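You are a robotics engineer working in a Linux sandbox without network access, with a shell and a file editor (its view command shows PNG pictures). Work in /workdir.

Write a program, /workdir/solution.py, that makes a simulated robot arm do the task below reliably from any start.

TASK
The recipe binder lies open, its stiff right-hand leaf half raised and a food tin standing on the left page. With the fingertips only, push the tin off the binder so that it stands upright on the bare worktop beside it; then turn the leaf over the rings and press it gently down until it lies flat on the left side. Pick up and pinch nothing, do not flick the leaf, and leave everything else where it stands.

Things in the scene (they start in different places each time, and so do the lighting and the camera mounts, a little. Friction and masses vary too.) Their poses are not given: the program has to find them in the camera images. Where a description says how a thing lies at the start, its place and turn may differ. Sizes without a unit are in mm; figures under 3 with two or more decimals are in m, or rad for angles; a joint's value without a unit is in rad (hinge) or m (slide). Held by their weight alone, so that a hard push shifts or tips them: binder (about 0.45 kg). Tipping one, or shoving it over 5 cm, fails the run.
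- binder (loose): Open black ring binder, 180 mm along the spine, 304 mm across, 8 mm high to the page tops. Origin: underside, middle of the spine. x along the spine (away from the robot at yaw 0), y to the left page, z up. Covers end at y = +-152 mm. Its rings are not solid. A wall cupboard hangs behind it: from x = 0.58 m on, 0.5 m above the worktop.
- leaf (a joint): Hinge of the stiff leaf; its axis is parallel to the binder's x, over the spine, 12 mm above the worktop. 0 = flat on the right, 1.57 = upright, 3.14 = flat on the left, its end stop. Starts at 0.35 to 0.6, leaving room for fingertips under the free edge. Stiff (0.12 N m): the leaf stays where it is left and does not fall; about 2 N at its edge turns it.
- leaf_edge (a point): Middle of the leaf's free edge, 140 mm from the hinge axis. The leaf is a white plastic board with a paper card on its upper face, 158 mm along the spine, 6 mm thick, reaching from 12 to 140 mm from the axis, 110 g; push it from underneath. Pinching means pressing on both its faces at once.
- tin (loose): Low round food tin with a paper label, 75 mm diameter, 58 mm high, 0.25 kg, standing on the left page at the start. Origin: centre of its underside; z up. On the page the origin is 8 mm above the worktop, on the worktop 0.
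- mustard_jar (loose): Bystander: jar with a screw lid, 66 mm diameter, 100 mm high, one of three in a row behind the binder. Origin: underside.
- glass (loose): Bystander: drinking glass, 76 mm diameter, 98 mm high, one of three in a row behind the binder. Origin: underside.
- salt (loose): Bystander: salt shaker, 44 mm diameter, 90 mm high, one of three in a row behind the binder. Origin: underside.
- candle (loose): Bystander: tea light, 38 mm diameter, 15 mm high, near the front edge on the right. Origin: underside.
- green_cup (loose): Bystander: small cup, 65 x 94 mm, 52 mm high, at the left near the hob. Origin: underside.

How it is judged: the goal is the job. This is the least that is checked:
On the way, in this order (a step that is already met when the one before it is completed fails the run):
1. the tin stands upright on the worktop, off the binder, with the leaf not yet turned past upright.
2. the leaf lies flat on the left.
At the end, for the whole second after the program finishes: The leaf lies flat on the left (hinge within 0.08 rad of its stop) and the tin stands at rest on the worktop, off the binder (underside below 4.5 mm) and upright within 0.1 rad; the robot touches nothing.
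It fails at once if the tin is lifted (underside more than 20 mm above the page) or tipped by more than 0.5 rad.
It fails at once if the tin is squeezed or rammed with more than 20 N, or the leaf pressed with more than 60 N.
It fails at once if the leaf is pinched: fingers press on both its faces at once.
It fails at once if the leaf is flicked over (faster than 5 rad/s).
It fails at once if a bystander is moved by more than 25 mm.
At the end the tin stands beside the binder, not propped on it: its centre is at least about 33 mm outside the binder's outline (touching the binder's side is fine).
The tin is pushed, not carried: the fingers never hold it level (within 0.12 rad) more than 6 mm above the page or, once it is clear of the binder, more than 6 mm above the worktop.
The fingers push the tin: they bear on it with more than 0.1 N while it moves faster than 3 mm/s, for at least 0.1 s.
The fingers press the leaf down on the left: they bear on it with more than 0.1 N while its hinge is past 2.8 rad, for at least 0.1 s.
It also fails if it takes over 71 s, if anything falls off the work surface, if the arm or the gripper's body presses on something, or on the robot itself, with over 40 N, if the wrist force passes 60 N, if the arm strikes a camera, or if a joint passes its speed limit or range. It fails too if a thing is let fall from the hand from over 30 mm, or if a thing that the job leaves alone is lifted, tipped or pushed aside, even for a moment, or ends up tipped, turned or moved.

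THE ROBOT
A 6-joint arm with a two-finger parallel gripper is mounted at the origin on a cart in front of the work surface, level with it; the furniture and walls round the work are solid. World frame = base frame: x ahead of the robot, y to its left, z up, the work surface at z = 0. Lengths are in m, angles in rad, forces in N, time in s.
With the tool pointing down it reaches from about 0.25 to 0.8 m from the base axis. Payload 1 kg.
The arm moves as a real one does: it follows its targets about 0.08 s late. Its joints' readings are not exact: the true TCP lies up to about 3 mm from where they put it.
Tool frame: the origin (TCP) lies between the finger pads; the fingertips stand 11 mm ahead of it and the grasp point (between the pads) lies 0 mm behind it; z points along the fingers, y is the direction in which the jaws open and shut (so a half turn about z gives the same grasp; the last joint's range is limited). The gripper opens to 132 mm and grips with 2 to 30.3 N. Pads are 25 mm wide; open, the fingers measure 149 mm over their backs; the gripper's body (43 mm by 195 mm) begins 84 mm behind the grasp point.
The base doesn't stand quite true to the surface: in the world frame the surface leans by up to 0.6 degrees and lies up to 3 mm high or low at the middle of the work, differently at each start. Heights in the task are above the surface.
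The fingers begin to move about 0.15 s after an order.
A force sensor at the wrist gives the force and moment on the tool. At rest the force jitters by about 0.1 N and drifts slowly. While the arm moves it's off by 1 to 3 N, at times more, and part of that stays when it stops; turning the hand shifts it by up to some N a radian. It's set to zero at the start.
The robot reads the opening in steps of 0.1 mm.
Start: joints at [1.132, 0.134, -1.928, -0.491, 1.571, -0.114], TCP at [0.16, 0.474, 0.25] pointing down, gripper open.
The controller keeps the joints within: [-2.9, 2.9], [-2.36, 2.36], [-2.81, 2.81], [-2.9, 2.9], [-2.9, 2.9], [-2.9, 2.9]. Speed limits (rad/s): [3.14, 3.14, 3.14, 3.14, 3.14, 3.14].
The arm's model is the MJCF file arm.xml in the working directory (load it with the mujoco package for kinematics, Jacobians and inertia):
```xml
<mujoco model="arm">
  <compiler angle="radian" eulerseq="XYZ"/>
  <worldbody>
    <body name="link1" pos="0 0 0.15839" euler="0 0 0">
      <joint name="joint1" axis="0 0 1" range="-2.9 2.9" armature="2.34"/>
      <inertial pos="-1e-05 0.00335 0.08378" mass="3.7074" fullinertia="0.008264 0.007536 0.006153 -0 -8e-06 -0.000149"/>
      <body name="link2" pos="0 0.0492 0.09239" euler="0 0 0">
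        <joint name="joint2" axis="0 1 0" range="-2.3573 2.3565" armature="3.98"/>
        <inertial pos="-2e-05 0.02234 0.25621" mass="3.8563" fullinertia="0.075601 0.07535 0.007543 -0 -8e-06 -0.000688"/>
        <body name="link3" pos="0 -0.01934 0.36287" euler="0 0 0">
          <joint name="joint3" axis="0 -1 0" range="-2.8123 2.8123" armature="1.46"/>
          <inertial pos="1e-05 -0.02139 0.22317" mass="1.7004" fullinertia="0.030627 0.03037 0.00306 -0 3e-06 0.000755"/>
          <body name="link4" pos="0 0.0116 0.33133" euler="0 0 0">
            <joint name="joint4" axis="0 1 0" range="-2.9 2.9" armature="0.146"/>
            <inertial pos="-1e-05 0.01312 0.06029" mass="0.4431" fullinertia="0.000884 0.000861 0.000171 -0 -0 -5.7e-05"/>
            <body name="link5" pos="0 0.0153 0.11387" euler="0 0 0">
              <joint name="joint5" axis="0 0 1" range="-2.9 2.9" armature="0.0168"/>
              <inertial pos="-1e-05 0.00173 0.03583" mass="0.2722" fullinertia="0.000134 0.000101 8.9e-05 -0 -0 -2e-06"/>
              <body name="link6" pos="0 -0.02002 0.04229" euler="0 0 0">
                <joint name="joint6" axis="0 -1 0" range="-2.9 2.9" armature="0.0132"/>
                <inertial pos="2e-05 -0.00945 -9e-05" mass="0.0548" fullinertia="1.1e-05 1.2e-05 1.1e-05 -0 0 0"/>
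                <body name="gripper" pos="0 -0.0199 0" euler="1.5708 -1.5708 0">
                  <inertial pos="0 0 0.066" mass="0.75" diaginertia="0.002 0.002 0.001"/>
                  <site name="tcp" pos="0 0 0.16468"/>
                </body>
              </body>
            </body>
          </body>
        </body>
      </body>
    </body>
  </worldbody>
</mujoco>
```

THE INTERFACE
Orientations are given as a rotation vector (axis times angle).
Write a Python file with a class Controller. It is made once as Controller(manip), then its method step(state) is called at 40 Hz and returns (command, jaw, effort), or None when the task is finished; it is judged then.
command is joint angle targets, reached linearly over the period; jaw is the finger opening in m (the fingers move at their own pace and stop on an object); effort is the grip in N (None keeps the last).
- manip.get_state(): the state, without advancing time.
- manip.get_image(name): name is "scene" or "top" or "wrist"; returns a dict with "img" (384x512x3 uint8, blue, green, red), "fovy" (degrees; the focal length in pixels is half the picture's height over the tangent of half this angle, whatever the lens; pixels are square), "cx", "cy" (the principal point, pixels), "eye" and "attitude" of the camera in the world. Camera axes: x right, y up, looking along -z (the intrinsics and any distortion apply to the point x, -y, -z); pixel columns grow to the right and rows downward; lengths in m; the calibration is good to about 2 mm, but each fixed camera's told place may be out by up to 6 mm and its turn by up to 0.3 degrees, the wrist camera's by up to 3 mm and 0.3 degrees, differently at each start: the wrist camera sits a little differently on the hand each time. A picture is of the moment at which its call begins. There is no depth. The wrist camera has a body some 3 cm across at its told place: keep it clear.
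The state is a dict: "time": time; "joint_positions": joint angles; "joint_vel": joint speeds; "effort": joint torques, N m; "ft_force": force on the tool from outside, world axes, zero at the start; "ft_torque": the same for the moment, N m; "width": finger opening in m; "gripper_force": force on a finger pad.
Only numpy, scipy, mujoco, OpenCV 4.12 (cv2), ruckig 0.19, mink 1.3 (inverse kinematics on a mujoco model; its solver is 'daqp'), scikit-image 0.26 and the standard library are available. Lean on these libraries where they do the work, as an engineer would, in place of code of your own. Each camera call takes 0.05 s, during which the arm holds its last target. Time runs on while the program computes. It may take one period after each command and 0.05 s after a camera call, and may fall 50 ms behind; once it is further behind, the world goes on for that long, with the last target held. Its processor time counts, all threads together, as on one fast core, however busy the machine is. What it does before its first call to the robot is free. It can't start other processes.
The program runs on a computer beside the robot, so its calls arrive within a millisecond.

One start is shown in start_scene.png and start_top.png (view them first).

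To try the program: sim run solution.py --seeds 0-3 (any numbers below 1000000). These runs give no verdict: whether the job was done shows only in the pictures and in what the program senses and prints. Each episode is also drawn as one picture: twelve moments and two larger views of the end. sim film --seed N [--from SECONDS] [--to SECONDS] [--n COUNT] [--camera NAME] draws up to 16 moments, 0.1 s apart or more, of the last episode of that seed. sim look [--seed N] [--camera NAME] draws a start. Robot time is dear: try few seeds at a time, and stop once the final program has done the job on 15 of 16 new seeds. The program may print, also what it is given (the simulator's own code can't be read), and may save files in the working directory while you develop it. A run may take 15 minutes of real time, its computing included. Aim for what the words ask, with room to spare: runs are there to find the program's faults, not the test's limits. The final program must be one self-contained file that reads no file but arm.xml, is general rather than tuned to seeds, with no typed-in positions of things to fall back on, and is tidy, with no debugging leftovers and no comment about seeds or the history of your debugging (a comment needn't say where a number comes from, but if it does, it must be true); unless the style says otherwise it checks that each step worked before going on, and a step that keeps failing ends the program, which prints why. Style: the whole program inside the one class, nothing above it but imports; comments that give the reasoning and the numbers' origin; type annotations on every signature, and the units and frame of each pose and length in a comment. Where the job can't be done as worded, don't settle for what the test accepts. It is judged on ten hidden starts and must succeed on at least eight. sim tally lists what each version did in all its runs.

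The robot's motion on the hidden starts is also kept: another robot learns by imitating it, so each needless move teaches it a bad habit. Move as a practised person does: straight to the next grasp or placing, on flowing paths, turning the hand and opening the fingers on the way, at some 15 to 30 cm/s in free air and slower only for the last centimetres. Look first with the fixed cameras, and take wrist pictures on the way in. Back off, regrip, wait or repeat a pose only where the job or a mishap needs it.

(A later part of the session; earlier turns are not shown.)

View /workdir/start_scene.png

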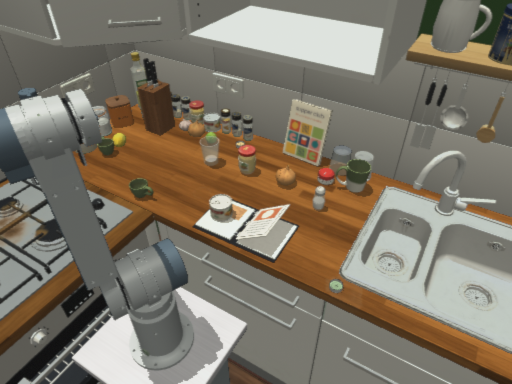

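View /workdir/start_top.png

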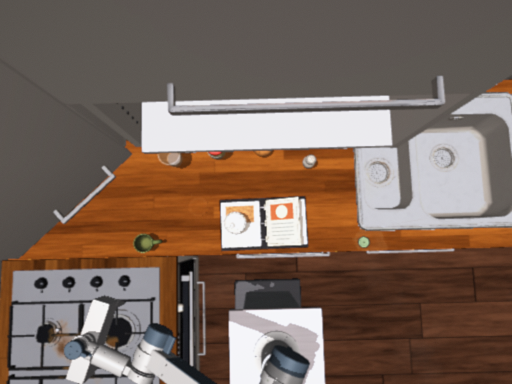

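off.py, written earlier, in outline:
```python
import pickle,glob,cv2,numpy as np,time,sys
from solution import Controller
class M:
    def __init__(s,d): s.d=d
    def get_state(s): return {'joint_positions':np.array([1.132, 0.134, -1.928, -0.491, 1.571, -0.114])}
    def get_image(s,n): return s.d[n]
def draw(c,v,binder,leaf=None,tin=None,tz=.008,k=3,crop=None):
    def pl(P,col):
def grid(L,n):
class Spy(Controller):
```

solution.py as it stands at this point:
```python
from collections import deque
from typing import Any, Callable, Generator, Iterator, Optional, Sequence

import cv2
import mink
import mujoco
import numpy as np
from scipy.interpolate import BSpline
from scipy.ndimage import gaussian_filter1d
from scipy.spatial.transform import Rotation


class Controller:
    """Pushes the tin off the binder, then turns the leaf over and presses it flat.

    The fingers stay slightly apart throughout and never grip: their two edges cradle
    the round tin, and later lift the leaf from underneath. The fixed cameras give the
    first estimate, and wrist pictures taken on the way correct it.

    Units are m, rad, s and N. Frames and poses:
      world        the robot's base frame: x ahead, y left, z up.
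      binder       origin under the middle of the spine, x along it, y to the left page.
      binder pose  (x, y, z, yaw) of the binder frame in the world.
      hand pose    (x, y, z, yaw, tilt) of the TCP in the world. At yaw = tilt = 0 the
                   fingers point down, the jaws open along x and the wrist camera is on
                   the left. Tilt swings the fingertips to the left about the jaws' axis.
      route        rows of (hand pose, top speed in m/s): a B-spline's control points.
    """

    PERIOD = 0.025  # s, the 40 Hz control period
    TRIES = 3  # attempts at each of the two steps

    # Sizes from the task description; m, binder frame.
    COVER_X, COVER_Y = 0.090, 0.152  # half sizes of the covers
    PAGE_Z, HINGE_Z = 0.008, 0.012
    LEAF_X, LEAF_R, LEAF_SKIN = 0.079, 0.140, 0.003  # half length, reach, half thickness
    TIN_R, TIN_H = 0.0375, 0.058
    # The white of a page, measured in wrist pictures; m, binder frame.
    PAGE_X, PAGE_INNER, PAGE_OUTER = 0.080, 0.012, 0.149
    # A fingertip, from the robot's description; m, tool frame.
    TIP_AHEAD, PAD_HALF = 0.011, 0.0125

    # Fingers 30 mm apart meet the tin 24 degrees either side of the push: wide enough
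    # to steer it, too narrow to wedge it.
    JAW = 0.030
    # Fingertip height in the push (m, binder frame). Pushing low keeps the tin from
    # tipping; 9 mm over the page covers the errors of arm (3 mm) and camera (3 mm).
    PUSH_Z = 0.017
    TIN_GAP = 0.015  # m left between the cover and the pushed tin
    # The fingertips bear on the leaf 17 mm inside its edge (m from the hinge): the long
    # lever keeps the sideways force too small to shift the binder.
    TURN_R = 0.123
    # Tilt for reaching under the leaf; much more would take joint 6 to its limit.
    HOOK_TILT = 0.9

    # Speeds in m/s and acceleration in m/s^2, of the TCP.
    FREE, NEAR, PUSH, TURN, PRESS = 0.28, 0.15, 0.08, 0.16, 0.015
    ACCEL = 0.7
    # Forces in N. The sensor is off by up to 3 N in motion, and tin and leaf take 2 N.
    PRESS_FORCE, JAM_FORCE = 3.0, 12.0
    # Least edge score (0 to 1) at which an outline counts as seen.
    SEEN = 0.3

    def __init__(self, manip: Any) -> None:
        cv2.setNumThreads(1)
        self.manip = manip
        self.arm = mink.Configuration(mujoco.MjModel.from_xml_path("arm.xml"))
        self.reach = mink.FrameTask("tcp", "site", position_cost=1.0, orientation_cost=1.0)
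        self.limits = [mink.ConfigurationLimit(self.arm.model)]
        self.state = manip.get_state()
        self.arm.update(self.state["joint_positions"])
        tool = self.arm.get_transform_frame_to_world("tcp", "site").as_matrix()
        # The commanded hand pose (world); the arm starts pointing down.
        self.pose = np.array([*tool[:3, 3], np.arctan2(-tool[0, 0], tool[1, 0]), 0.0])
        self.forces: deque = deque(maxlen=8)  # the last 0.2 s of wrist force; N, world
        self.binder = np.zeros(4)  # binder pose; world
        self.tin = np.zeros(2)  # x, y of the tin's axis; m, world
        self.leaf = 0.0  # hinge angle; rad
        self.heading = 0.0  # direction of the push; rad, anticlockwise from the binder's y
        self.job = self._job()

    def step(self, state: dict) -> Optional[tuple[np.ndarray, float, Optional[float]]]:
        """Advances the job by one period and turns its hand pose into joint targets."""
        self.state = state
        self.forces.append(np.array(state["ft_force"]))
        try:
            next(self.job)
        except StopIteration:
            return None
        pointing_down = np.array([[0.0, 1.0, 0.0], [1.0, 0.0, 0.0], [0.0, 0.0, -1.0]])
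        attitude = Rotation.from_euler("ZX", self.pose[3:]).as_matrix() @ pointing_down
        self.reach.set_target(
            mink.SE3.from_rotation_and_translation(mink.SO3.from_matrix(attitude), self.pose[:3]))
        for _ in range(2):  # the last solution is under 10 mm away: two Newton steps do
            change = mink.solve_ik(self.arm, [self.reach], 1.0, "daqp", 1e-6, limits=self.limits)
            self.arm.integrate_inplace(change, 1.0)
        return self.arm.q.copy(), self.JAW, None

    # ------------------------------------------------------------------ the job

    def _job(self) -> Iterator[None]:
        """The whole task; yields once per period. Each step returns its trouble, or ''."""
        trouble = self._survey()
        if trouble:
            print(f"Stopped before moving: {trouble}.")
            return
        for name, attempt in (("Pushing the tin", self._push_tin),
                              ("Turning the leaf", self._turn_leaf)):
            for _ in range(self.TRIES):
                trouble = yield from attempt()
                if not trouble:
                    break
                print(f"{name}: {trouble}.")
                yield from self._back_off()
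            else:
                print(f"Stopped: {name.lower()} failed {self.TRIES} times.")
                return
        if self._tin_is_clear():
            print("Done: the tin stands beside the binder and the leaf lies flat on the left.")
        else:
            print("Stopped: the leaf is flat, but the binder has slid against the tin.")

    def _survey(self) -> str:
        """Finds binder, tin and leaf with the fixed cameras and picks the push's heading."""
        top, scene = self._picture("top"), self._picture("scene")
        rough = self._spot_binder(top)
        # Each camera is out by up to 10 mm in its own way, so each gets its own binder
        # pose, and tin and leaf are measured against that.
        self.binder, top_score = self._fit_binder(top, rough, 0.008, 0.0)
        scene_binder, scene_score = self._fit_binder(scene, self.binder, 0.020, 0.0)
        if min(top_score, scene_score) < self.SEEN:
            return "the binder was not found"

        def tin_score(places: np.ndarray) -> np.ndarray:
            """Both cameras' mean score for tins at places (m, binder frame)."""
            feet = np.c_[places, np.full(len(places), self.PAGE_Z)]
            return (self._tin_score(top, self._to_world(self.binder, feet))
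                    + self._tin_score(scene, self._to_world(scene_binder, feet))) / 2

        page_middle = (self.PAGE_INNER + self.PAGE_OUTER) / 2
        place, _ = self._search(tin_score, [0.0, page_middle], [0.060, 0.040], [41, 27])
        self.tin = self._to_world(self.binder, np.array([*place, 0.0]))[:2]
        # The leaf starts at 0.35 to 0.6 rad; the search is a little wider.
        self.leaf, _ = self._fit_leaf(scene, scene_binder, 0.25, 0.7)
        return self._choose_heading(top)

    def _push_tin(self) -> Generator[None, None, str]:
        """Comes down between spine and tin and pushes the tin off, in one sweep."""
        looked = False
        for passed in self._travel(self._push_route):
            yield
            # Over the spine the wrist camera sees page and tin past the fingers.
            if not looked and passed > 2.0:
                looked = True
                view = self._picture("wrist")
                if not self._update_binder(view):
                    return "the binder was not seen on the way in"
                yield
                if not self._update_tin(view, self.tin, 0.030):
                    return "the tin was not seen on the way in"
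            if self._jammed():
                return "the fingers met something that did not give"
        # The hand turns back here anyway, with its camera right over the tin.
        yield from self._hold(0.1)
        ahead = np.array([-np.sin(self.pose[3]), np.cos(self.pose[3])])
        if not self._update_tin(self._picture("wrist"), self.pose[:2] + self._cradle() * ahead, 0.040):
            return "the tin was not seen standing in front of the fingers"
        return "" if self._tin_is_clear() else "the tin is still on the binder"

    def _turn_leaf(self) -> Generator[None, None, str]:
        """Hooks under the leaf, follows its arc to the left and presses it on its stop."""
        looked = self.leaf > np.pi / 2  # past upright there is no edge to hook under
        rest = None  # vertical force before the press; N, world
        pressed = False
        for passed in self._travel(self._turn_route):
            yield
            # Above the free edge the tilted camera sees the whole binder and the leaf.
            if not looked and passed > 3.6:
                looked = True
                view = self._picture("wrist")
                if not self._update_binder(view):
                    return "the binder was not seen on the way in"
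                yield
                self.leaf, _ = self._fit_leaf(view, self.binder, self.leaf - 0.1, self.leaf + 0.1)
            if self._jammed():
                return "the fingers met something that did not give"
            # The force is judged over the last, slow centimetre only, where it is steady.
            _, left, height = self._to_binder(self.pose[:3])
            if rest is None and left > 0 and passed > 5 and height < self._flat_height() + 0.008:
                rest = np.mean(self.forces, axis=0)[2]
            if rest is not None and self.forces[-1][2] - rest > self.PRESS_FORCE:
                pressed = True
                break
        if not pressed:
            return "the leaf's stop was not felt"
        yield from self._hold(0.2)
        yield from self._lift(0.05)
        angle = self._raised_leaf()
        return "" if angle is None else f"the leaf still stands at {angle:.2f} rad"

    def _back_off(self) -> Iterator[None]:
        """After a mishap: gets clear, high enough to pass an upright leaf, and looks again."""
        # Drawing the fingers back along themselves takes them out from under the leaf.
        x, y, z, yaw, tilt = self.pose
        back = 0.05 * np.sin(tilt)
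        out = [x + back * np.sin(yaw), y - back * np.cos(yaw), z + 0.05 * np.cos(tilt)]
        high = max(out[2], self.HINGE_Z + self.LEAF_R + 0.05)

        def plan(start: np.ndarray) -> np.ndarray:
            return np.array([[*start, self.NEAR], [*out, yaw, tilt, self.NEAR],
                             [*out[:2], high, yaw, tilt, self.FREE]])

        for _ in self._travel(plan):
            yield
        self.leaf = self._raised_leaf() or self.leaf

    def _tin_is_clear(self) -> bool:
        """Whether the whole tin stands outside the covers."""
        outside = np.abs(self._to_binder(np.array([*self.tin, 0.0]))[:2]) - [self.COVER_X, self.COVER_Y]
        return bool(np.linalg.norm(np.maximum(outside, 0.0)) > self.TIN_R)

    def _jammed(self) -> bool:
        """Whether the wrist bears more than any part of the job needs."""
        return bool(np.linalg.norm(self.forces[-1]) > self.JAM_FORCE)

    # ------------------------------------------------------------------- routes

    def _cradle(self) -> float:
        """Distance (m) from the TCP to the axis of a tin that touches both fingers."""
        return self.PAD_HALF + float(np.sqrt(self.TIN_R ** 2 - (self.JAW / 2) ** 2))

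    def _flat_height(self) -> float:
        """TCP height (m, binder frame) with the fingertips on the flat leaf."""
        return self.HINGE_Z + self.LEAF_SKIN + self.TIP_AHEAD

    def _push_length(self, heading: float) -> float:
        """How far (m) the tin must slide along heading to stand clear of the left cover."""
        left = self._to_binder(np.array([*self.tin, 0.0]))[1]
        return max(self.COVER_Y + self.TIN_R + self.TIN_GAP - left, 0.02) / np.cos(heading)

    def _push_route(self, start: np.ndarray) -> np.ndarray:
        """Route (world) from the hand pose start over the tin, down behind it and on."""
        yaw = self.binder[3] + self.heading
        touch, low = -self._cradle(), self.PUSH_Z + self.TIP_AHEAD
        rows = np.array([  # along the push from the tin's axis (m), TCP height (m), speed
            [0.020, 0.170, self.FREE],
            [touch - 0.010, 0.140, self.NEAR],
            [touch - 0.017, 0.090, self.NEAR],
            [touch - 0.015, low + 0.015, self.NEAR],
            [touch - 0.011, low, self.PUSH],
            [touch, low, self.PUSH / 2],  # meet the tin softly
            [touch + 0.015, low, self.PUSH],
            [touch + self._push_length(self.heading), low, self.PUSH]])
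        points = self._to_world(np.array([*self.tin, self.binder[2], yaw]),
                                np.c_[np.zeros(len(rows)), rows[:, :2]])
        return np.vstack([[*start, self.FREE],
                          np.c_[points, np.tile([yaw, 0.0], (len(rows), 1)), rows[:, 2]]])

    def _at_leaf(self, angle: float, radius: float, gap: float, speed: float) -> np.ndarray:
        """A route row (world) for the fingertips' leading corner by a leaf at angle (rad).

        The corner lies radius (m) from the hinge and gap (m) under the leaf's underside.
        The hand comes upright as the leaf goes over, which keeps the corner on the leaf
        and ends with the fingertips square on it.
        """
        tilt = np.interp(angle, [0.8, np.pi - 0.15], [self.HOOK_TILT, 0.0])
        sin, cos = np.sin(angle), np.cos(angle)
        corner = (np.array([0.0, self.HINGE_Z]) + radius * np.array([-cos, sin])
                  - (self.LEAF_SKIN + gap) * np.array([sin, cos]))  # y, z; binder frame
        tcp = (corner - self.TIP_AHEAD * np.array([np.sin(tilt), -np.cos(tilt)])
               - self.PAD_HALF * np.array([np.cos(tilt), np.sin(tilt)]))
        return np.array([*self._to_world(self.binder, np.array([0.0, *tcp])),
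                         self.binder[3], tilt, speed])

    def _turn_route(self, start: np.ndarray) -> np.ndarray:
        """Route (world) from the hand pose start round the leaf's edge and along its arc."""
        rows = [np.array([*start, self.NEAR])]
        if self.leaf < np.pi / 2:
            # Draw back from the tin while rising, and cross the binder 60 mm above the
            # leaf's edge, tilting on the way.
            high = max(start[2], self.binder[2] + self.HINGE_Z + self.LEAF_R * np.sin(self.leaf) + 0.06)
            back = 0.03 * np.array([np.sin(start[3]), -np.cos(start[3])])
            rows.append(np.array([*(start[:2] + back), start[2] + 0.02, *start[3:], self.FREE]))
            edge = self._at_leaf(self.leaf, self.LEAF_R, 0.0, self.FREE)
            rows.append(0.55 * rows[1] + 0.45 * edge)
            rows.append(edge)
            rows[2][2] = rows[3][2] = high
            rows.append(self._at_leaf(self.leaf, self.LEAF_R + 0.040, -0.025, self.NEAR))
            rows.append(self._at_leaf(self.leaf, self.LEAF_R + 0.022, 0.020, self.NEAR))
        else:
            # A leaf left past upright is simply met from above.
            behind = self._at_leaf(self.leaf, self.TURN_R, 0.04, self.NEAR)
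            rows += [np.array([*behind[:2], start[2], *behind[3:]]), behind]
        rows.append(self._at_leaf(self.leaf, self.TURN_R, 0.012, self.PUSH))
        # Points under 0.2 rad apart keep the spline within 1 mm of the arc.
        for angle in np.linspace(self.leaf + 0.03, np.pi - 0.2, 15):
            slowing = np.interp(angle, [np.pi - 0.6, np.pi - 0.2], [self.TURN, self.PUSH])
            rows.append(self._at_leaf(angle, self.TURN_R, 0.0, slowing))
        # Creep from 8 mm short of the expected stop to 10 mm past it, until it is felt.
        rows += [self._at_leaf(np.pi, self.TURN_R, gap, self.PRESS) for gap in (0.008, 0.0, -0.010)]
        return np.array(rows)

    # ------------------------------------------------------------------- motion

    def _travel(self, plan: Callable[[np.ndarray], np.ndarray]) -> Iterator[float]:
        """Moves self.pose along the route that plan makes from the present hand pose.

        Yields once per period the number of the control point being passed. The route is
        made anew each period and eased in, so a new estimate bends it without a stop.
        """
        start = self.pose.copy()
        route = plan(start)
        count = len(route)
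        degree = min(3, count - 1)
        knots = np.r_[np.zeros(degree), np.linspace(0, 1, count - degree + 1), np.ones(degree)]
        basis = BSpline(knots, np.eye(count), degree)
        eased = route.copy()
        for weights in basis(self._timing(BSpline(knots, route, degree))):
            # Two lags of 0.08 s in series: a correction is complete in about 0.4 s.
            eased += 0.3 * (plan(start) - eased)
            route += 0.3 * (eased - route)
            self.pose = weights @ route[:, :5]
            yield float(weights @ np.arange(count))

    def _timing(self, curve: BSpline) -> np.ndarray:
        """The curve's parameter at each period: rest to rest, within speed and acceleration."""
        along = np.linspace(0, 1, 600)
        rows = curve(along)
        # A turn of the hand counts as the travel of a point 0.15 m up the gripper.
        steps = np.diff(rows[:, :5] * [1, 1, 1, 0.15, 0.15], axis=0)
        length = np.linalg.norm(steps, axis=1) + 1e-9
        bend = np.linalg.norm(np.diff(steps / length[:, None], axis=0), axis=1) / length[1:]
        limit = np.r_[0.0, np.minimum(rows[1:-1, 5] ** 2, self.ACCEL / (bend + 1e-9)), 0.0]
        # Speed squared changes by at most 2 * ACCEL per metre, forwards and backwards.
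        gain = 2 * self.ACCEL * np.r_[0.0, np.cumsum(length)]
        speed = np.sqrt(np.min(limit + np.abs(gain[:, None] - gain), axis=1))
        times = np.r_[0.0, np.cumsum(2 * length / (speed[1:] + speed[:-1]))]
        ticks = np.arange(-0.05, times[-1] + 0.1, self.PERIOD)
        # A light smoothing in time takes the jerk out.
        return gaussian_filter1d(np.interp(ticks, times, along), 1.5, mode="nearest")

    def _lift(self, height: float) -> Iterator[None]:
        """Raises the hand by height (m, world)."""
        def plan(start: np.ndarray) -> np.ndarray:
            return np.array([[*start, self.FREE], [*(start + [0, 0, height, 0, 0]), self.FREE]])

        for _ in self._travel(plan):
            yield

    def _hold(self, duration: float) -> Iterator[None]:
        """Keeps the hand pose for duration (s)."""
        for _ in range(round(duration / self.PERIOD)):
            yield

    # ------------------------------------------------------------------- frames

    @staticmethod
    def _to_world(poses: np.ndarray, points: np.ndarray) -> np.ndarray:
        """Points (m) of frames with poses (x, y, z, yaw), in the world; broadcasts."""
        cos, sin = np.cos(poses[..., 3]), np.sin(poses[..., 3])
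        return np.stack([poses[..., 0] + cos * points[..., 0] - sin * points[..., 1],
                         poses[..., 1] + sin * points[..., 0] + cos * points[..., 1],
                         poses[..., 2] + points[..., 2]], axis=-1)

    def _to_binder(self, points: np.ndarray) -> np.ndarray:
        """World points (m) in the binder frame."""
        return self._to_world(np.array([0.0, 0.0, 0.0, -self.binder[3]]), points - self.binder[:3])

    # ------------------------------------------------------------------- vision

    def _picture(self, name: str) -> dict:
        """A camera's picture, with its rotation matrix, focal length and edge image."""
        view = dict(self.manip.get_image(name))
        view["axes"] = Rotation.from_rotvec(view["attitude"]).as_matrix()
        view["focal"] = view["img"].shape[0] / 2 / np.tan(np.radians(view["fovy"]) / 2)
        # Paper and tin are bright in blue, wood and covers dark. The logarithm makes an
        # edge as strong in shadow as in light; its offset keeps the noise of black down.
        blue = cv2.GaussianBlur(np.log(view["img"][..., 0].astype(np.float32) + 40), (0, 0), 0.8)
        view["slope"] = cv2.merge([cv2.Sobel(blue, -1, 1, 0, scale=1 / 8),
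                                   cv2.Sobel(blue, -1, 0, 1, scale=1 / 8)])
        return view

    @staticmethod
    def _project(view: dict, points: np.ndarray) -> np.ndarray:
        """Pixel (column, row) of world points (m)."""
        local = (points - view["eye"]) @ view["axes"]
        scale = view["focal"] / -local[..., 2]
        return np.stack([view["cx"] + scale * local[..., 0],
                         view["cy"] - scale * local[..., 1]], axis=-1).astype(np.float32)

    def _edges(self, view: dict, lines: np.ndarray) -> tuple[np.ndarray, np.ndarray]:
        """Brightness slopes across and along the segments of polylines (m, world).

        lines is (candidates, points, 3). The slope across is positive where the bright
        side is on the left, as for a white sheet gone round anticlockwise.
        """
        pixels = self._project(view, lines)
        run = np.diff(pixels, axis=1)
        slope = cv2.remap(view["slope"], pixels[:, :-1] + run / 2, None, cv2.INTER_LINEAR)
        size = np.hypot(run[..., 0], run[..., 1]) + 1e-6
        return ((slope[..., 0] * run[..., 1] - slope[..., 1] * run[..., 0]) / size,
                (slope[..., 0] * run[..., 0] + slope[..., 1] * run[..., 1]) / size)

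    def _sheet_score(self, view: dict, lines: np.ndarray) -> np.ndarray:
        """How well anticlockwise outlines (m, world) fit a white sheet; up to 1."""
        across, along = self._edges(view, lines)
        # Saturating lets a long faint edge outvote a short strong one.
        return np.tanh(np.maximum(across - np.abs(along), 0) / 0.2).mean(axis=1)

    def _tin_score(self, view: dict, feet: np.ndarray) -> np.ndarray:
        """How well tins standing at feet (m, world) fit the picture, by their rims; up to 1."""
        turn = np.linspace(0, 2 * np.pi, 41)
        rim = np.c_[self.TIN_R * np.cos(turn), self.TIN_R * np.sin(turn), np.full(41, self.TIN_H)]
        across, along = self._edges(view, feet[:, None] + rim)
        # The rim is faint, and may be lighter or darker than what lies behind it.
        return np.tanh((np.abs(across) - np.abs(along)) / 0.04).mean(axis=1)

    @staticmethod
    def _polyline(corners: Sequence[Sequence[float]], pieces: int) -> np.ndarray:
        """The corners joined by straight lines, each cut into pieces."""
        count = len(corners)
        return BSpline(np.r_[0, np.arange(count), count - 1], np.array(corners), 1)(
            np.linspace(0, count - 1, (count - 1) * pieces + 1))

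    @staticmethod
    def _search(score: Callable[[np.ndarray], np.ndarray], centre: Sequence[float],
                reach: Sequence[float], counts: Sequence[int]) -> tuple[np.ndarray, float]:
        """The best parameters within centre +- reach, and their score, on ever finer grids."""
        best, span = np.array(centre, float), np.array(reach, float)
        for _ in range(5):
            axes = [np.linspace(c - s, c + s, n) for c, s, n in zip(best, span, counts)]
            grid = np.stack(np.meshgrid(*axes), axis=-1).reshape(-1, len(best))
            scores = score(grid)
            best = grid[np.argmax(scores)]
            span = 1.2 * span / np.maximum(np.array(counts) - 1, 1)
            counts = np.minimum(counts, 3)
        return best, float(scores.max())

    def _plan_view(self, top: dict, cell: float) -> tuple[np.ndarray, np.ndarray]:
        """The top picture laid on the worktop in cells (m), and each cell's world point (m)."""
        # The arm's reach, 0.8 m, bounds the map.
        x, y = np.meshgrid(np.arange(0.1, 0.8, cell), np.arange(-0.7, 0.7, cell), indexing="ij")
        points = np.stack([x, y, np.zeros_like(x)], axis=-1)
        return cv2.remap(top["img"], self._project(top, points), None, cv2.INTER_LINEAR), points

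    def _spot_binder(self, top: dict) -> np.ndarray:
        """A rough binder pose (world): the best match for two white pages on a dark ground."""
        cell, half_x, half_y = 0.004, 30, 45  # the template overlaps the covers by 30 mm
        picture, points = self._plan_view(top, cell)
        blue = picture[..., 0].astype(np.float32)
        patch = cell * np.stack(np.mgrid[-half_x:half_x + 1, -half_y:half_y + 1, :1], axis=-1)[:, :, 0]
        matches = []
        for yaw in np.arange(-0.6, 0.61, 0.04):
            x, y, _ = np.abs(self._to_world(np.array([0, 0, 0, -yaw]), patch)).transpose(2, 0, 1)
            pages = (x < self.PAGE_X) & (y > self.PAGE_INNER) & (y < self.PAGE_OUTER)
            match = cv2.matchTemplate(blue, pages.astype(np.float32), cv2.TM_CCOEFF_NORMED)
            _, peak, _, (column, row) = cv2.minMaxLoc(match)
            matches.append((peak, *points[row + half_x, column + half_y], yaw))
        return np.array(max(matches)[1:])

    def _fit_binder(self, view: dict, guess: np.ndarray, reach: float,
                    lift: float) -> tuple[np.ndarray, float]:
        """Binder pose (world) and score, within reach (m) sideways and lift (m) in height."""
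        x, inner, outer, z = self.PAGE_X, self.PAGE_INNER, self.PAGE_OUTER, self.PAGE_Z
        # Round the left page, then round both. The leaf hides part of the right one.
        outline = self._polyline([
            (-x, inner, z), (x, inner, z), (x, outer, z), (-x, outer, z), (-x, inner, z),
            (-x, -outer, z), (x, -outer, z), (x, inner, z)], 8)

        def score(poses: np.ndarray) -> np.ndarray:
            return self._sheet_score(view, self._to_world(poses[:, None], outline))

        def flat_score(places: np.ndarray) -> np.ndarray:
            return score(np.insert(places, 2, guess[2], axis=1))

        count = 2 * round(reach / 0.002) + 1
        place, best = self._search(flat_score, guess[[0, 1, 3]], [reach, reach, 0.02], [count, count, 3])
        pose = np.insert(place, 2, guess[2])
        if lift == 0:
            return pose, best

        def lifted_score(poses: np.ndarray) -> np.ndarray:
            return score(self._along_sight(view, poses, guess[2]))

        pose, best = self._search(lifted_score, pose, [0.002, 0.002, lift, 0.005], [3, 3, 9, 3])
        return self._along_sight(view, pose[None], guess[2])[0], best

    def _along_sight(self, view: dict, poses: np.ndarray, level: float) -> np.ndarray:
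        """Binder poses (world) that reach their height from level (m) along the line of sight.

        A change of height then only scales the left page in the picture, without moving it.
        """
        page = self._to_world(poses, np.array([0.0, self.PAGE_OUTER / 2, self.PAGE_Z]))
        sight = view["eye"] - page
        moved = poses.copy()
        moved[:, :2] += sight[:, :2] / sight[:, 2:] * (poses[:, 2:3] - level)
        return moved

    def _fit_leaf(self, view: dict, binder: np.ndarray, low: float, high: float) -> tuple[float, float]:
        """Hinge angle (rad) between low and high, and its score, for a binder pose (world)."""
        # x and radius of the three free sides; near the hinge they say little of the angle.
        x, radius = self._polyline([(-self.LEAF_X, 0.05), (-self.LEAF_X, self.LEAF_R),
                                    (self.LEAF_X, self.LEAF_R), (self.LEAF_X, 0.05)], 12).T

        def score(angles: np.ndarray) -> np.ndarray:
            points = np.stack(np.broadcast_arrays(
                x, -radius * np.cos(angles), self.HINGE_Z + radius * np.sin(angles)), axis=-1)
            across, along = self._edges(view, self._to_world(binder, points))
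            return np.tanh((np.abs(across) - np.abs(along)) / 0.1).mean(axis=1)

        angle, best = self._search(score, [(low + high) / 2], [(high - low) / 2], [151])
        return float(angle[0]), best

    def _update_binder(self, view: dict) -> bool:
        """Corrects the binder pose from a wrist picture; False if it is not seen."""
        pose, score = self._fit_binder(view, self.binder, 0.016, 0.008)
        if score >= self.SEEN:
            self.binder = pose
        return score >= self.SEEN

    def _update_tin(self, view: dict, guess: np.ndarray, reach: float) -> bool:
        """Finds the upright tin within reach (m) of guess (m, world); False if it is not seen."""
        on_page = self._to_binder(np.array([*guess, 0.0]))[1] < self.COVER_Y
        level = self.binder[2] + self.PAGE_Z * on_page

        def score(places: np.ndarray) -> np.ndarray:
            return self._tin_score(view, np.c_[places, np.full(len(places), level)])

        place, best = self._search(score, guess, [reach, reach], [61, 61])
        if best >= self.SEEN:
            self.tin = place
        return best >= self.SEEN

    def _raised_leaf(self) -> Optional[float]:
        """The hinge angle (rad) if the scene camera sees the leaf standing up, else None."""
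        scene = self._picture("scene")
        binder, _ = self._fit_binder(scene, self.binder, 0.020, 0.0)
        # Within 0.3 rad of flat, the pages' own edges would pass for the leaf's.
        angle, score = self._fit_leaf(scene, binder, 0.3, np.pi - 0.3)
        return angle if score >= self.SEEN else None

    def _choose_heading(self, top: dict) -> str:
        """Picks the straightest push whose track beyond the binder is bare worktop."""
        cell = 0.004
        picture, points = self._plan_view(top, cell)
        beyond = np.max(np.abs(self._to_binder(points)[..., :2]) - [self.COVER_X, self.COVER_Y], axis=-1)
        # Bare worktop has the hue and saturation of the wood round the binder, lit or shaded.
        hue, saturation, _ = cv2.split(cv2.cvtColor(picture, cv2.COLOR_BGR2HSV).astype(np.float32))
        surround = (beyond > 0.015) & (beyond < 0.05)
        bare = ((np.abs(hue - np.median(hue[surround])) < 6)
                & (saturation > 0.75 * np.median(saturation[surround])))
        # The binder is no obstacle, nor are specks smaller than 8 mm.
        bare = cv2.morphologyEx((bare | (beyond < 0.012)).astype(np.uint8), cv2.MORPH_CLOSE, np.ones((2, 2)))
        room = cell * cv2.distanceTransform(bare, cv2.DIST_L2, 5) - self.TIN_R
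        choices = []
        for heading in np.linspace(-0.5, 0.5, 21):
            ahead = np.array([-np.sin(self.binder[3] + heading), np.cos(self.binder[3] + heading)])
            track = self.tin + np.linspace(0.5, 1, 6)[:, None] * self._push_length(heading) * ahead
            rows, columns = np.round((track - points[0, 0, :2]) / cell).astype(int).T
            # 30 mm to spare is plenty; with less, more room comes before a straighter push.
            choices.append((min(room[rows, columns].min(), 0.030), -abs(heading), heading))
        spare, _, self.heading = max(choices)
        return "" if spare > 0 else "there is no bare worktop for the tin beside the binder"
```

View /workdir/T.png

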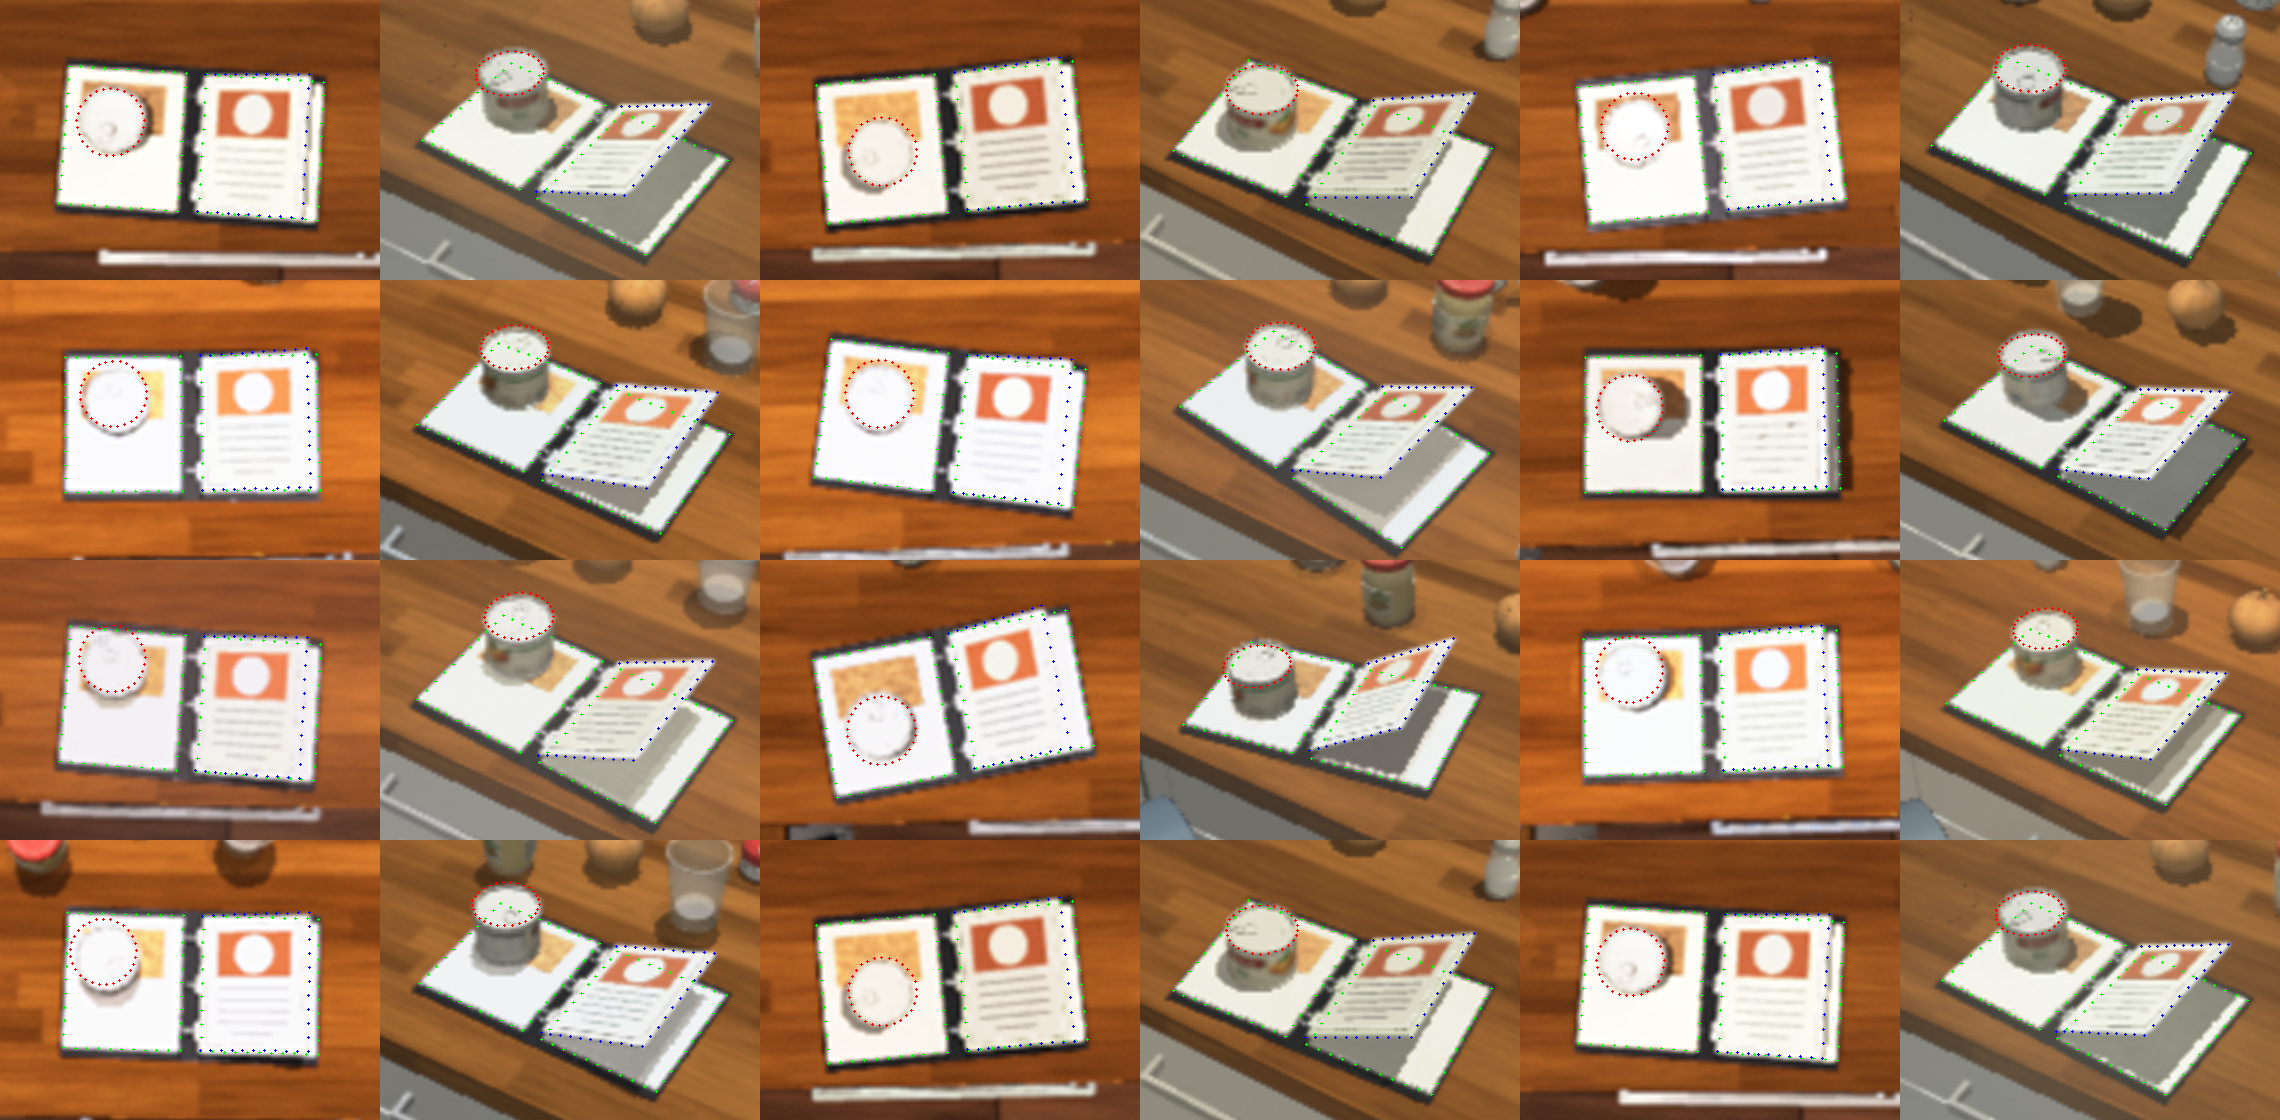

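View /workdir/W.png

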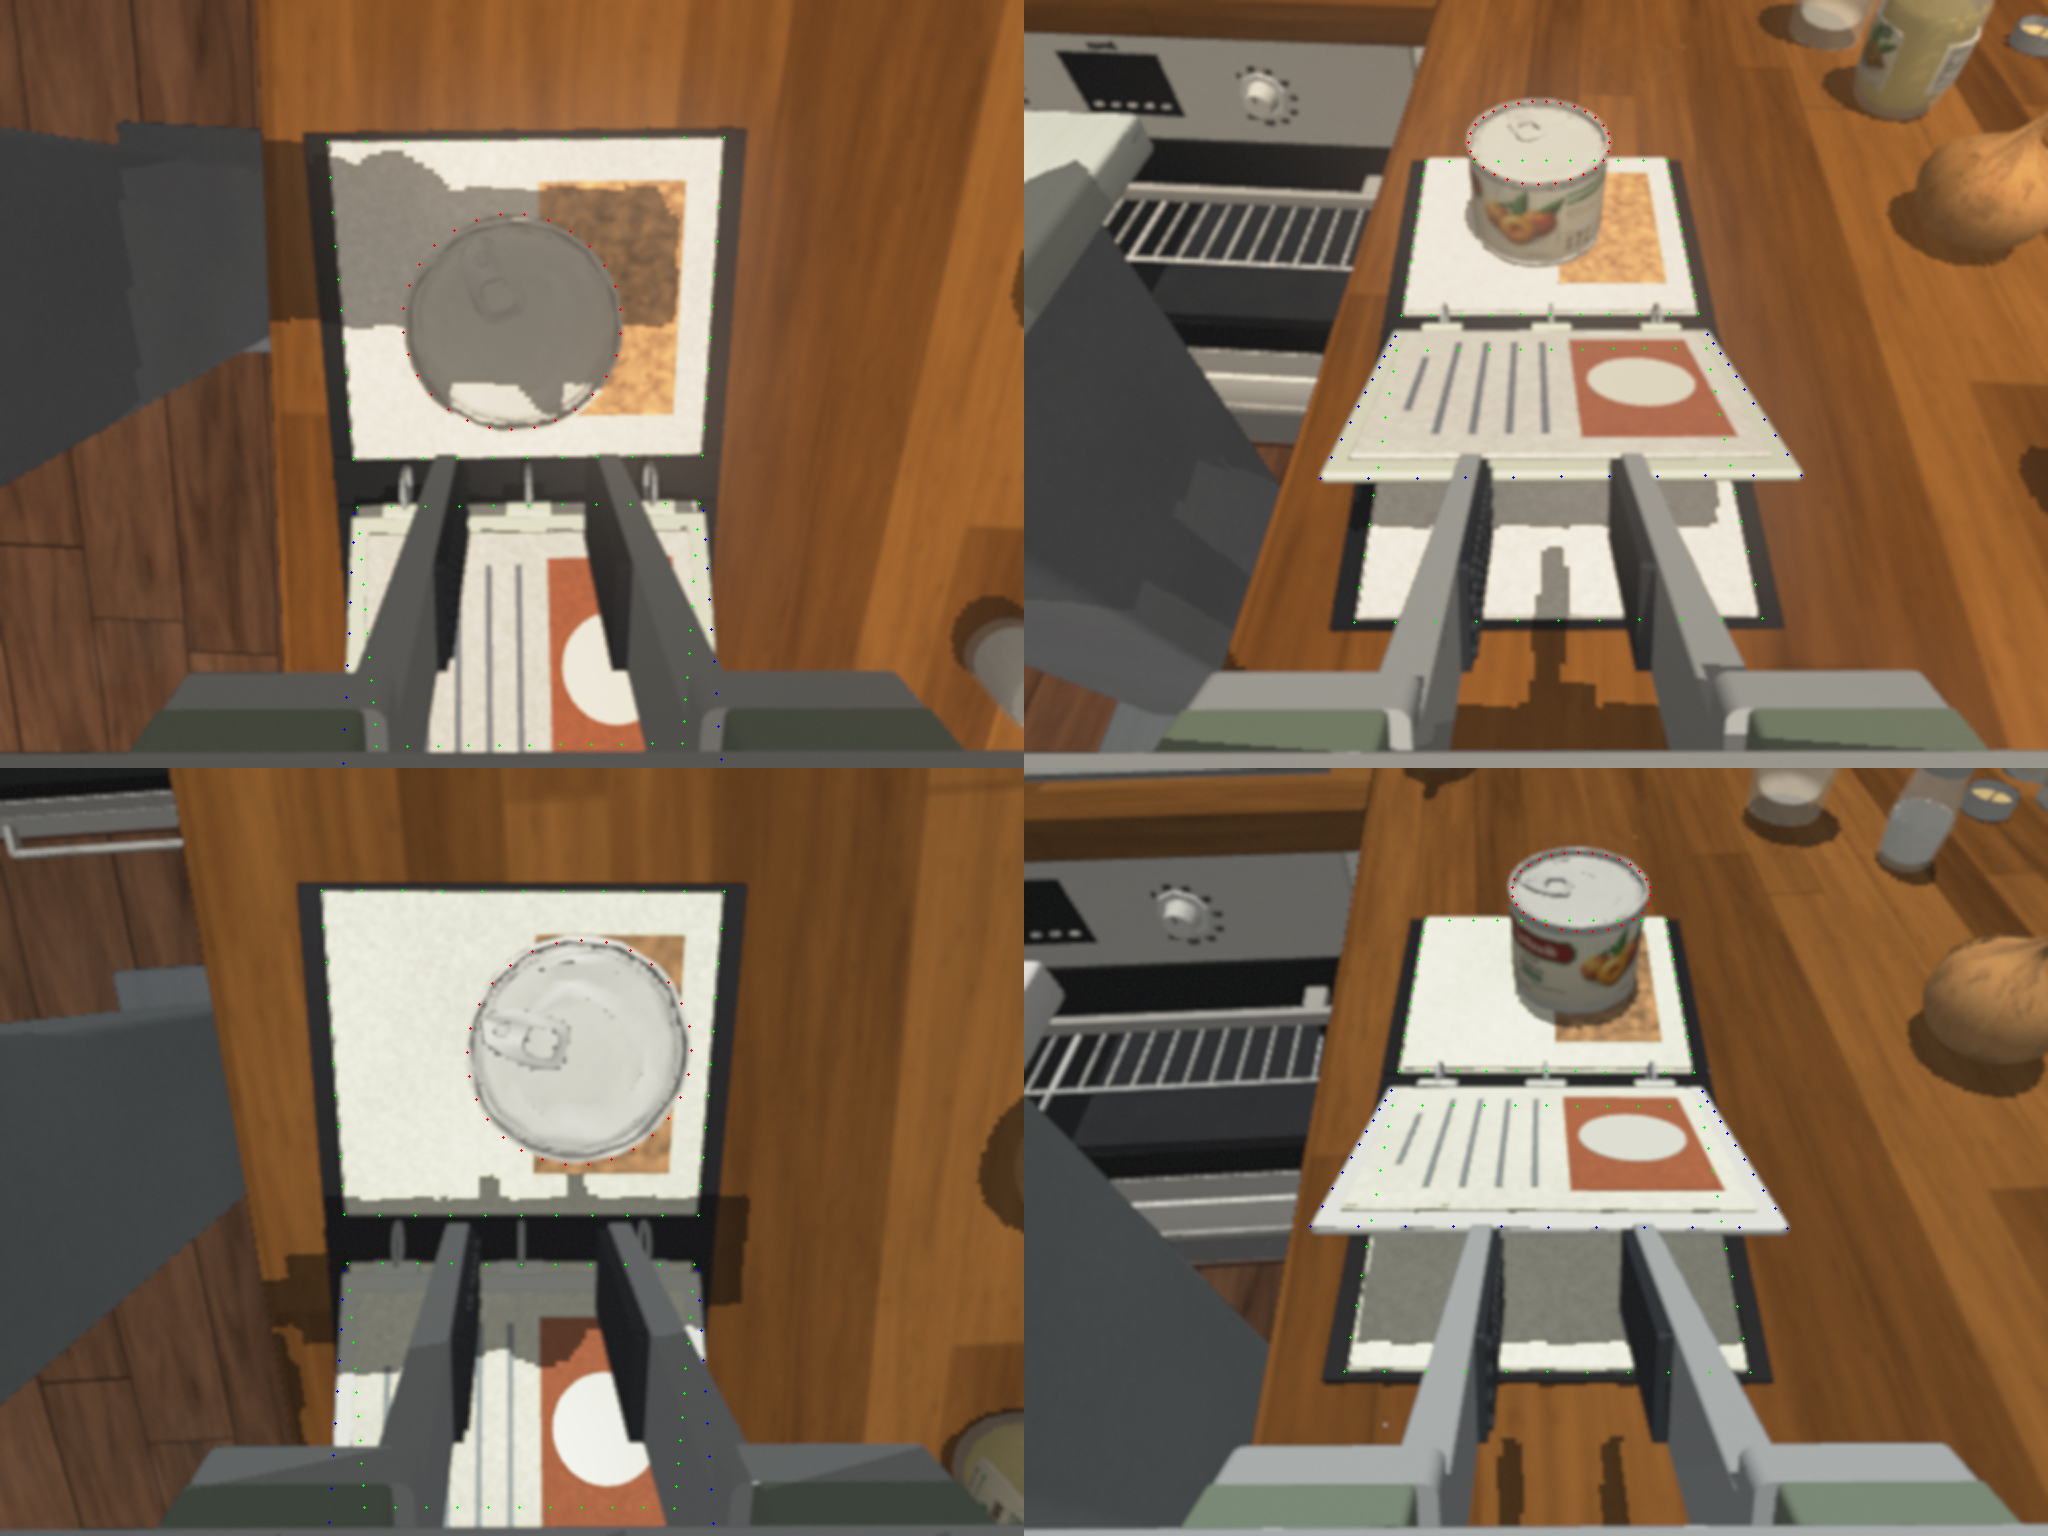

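```bash
cd /workdir; python - <<'E'
s=open('solution.py').read()
s=s.replace('''on the way in"
                yield
''','''on the way in"
''')
open('solution.py','w').write(s)
E
cat > pl.py <<'E'
import numpy as np,cv2
from off import *
L=[]
for leaf,ty in ((.35,.075),(.6,.105)):
    c=Controller(M({}));c.binder=np.array([.47,0,0,0.]);c.tin=np.array([.48,ty]);c.leaf=leaf
    im=np.full((560,1500,3),255,np.uint8)
    def px(y,z): return int(900-y*2000),int(500-z*2000)
    cv2.rectangle(im,px(.152,0),px(-.152,.008),(0,0,0),1)
    cv2.rectangle(im,px(ty-.0375,.008),px(ty+.0375,.066),(0,0,255),2);cv2.rectangle(im,px(.167,0),px(.242,.058),(0,0,255),1)
    cv2.line(im,px(0,.012),px(-.14*np.cos(leaf),.012+.14*np.sin(leaf)),(255,0,0),10)
    cv2.ellipse(im,px(0,.012),(280,280),0,180,360,(255,200,200))
    for route,col,mark in ((c._push_route,(0,150,0),2.0),(c._turn_route,(150,0,150),3.6)):
        P=[];done=False
        for i,u in enumerate(c._travel(route)):
            P.append(c.pose.copy());x,y,z,_,a=c.pose
            d=np.array([np.sin(a),-np.cos(a)]);e=np.array([np.cos(a),np.sin(a)]);t=np.array([y,z])
            m=u>mark and not done
            if m: done=True;print('picture at',i/40,c.pose)
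            if i%5==0 or m: cv2.polylines(im,[np.array([px(*(t+d*k+e*l)) for k,l in((-.025,.0125),(.011,.0125),(.011,-.0125),(-.025,-.0125))])],False,col,3 if m else 1)
        P=np.array(P);v=np.linalg.norm(np.diff(P[:,:3],axis=0),axis=1)*40
        print(len(P)/40,np.round(v[::4]*100).astype(int))
    L.append(im)
cv2.imwrite('T.png',np.vstack(L))
E
python pl.py
```

View /workdir/T.png

```text
picture at 2.45 [0.48   0.0314 0.1351 0.     0.    ]
5.3 [ 1  7  8 18 25 28 28 28 28 28 27 27 27 27 27 26 26 26 25 25 24 23 22 20 17 16 15 15 15 15 15 13  7  6  5  6  7  7  7  7  7  8  8  8  8  8  8  8  8  8  8  5  1]
picture at 1.675 [ 0.47   -0.1661  0.0997  0.      0.897 ]
6.4 [ 1  4 11 18 23 24 25 26 26 25 25 25 25 25 24 22 16 15 16 15 13 12 11 10 11 16 16 16 15 15 14 14 14 14 14 14 14 14 14 14 14 14 14 13 12 10  9  7  6  4  3  3  2  2  2  2  2  2  2  2  2  1  1  0]
picture at 2.375 [0.48   0.0598 0.1337 0.     0.    ]
4.825 [ 1  7  8 18 25 28 28 28 28 27 27 27 27 27 26 26 26 25 25 24 23 22 20 17 17 15 15 15 15 15 13  8  6  6  6  7  7  7  7  8  8  8  8  8  8  8  6  2]
picture at 1.65 [ 0.4701 -0.1437  0.1362  0.      0.8953]
6.2 [ 1  4 11 18 23 25 25 26 26 25 25 25 25 25 24 19 14 14 16 15 13 12 11  9 13 16 15 14 14 14 14 14 14 14 14 14 14 14 14 14 14 13 11 10  9  7  6  4  3  2  2  2  2  2  2  2  2  2  2  1  1  0]
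```

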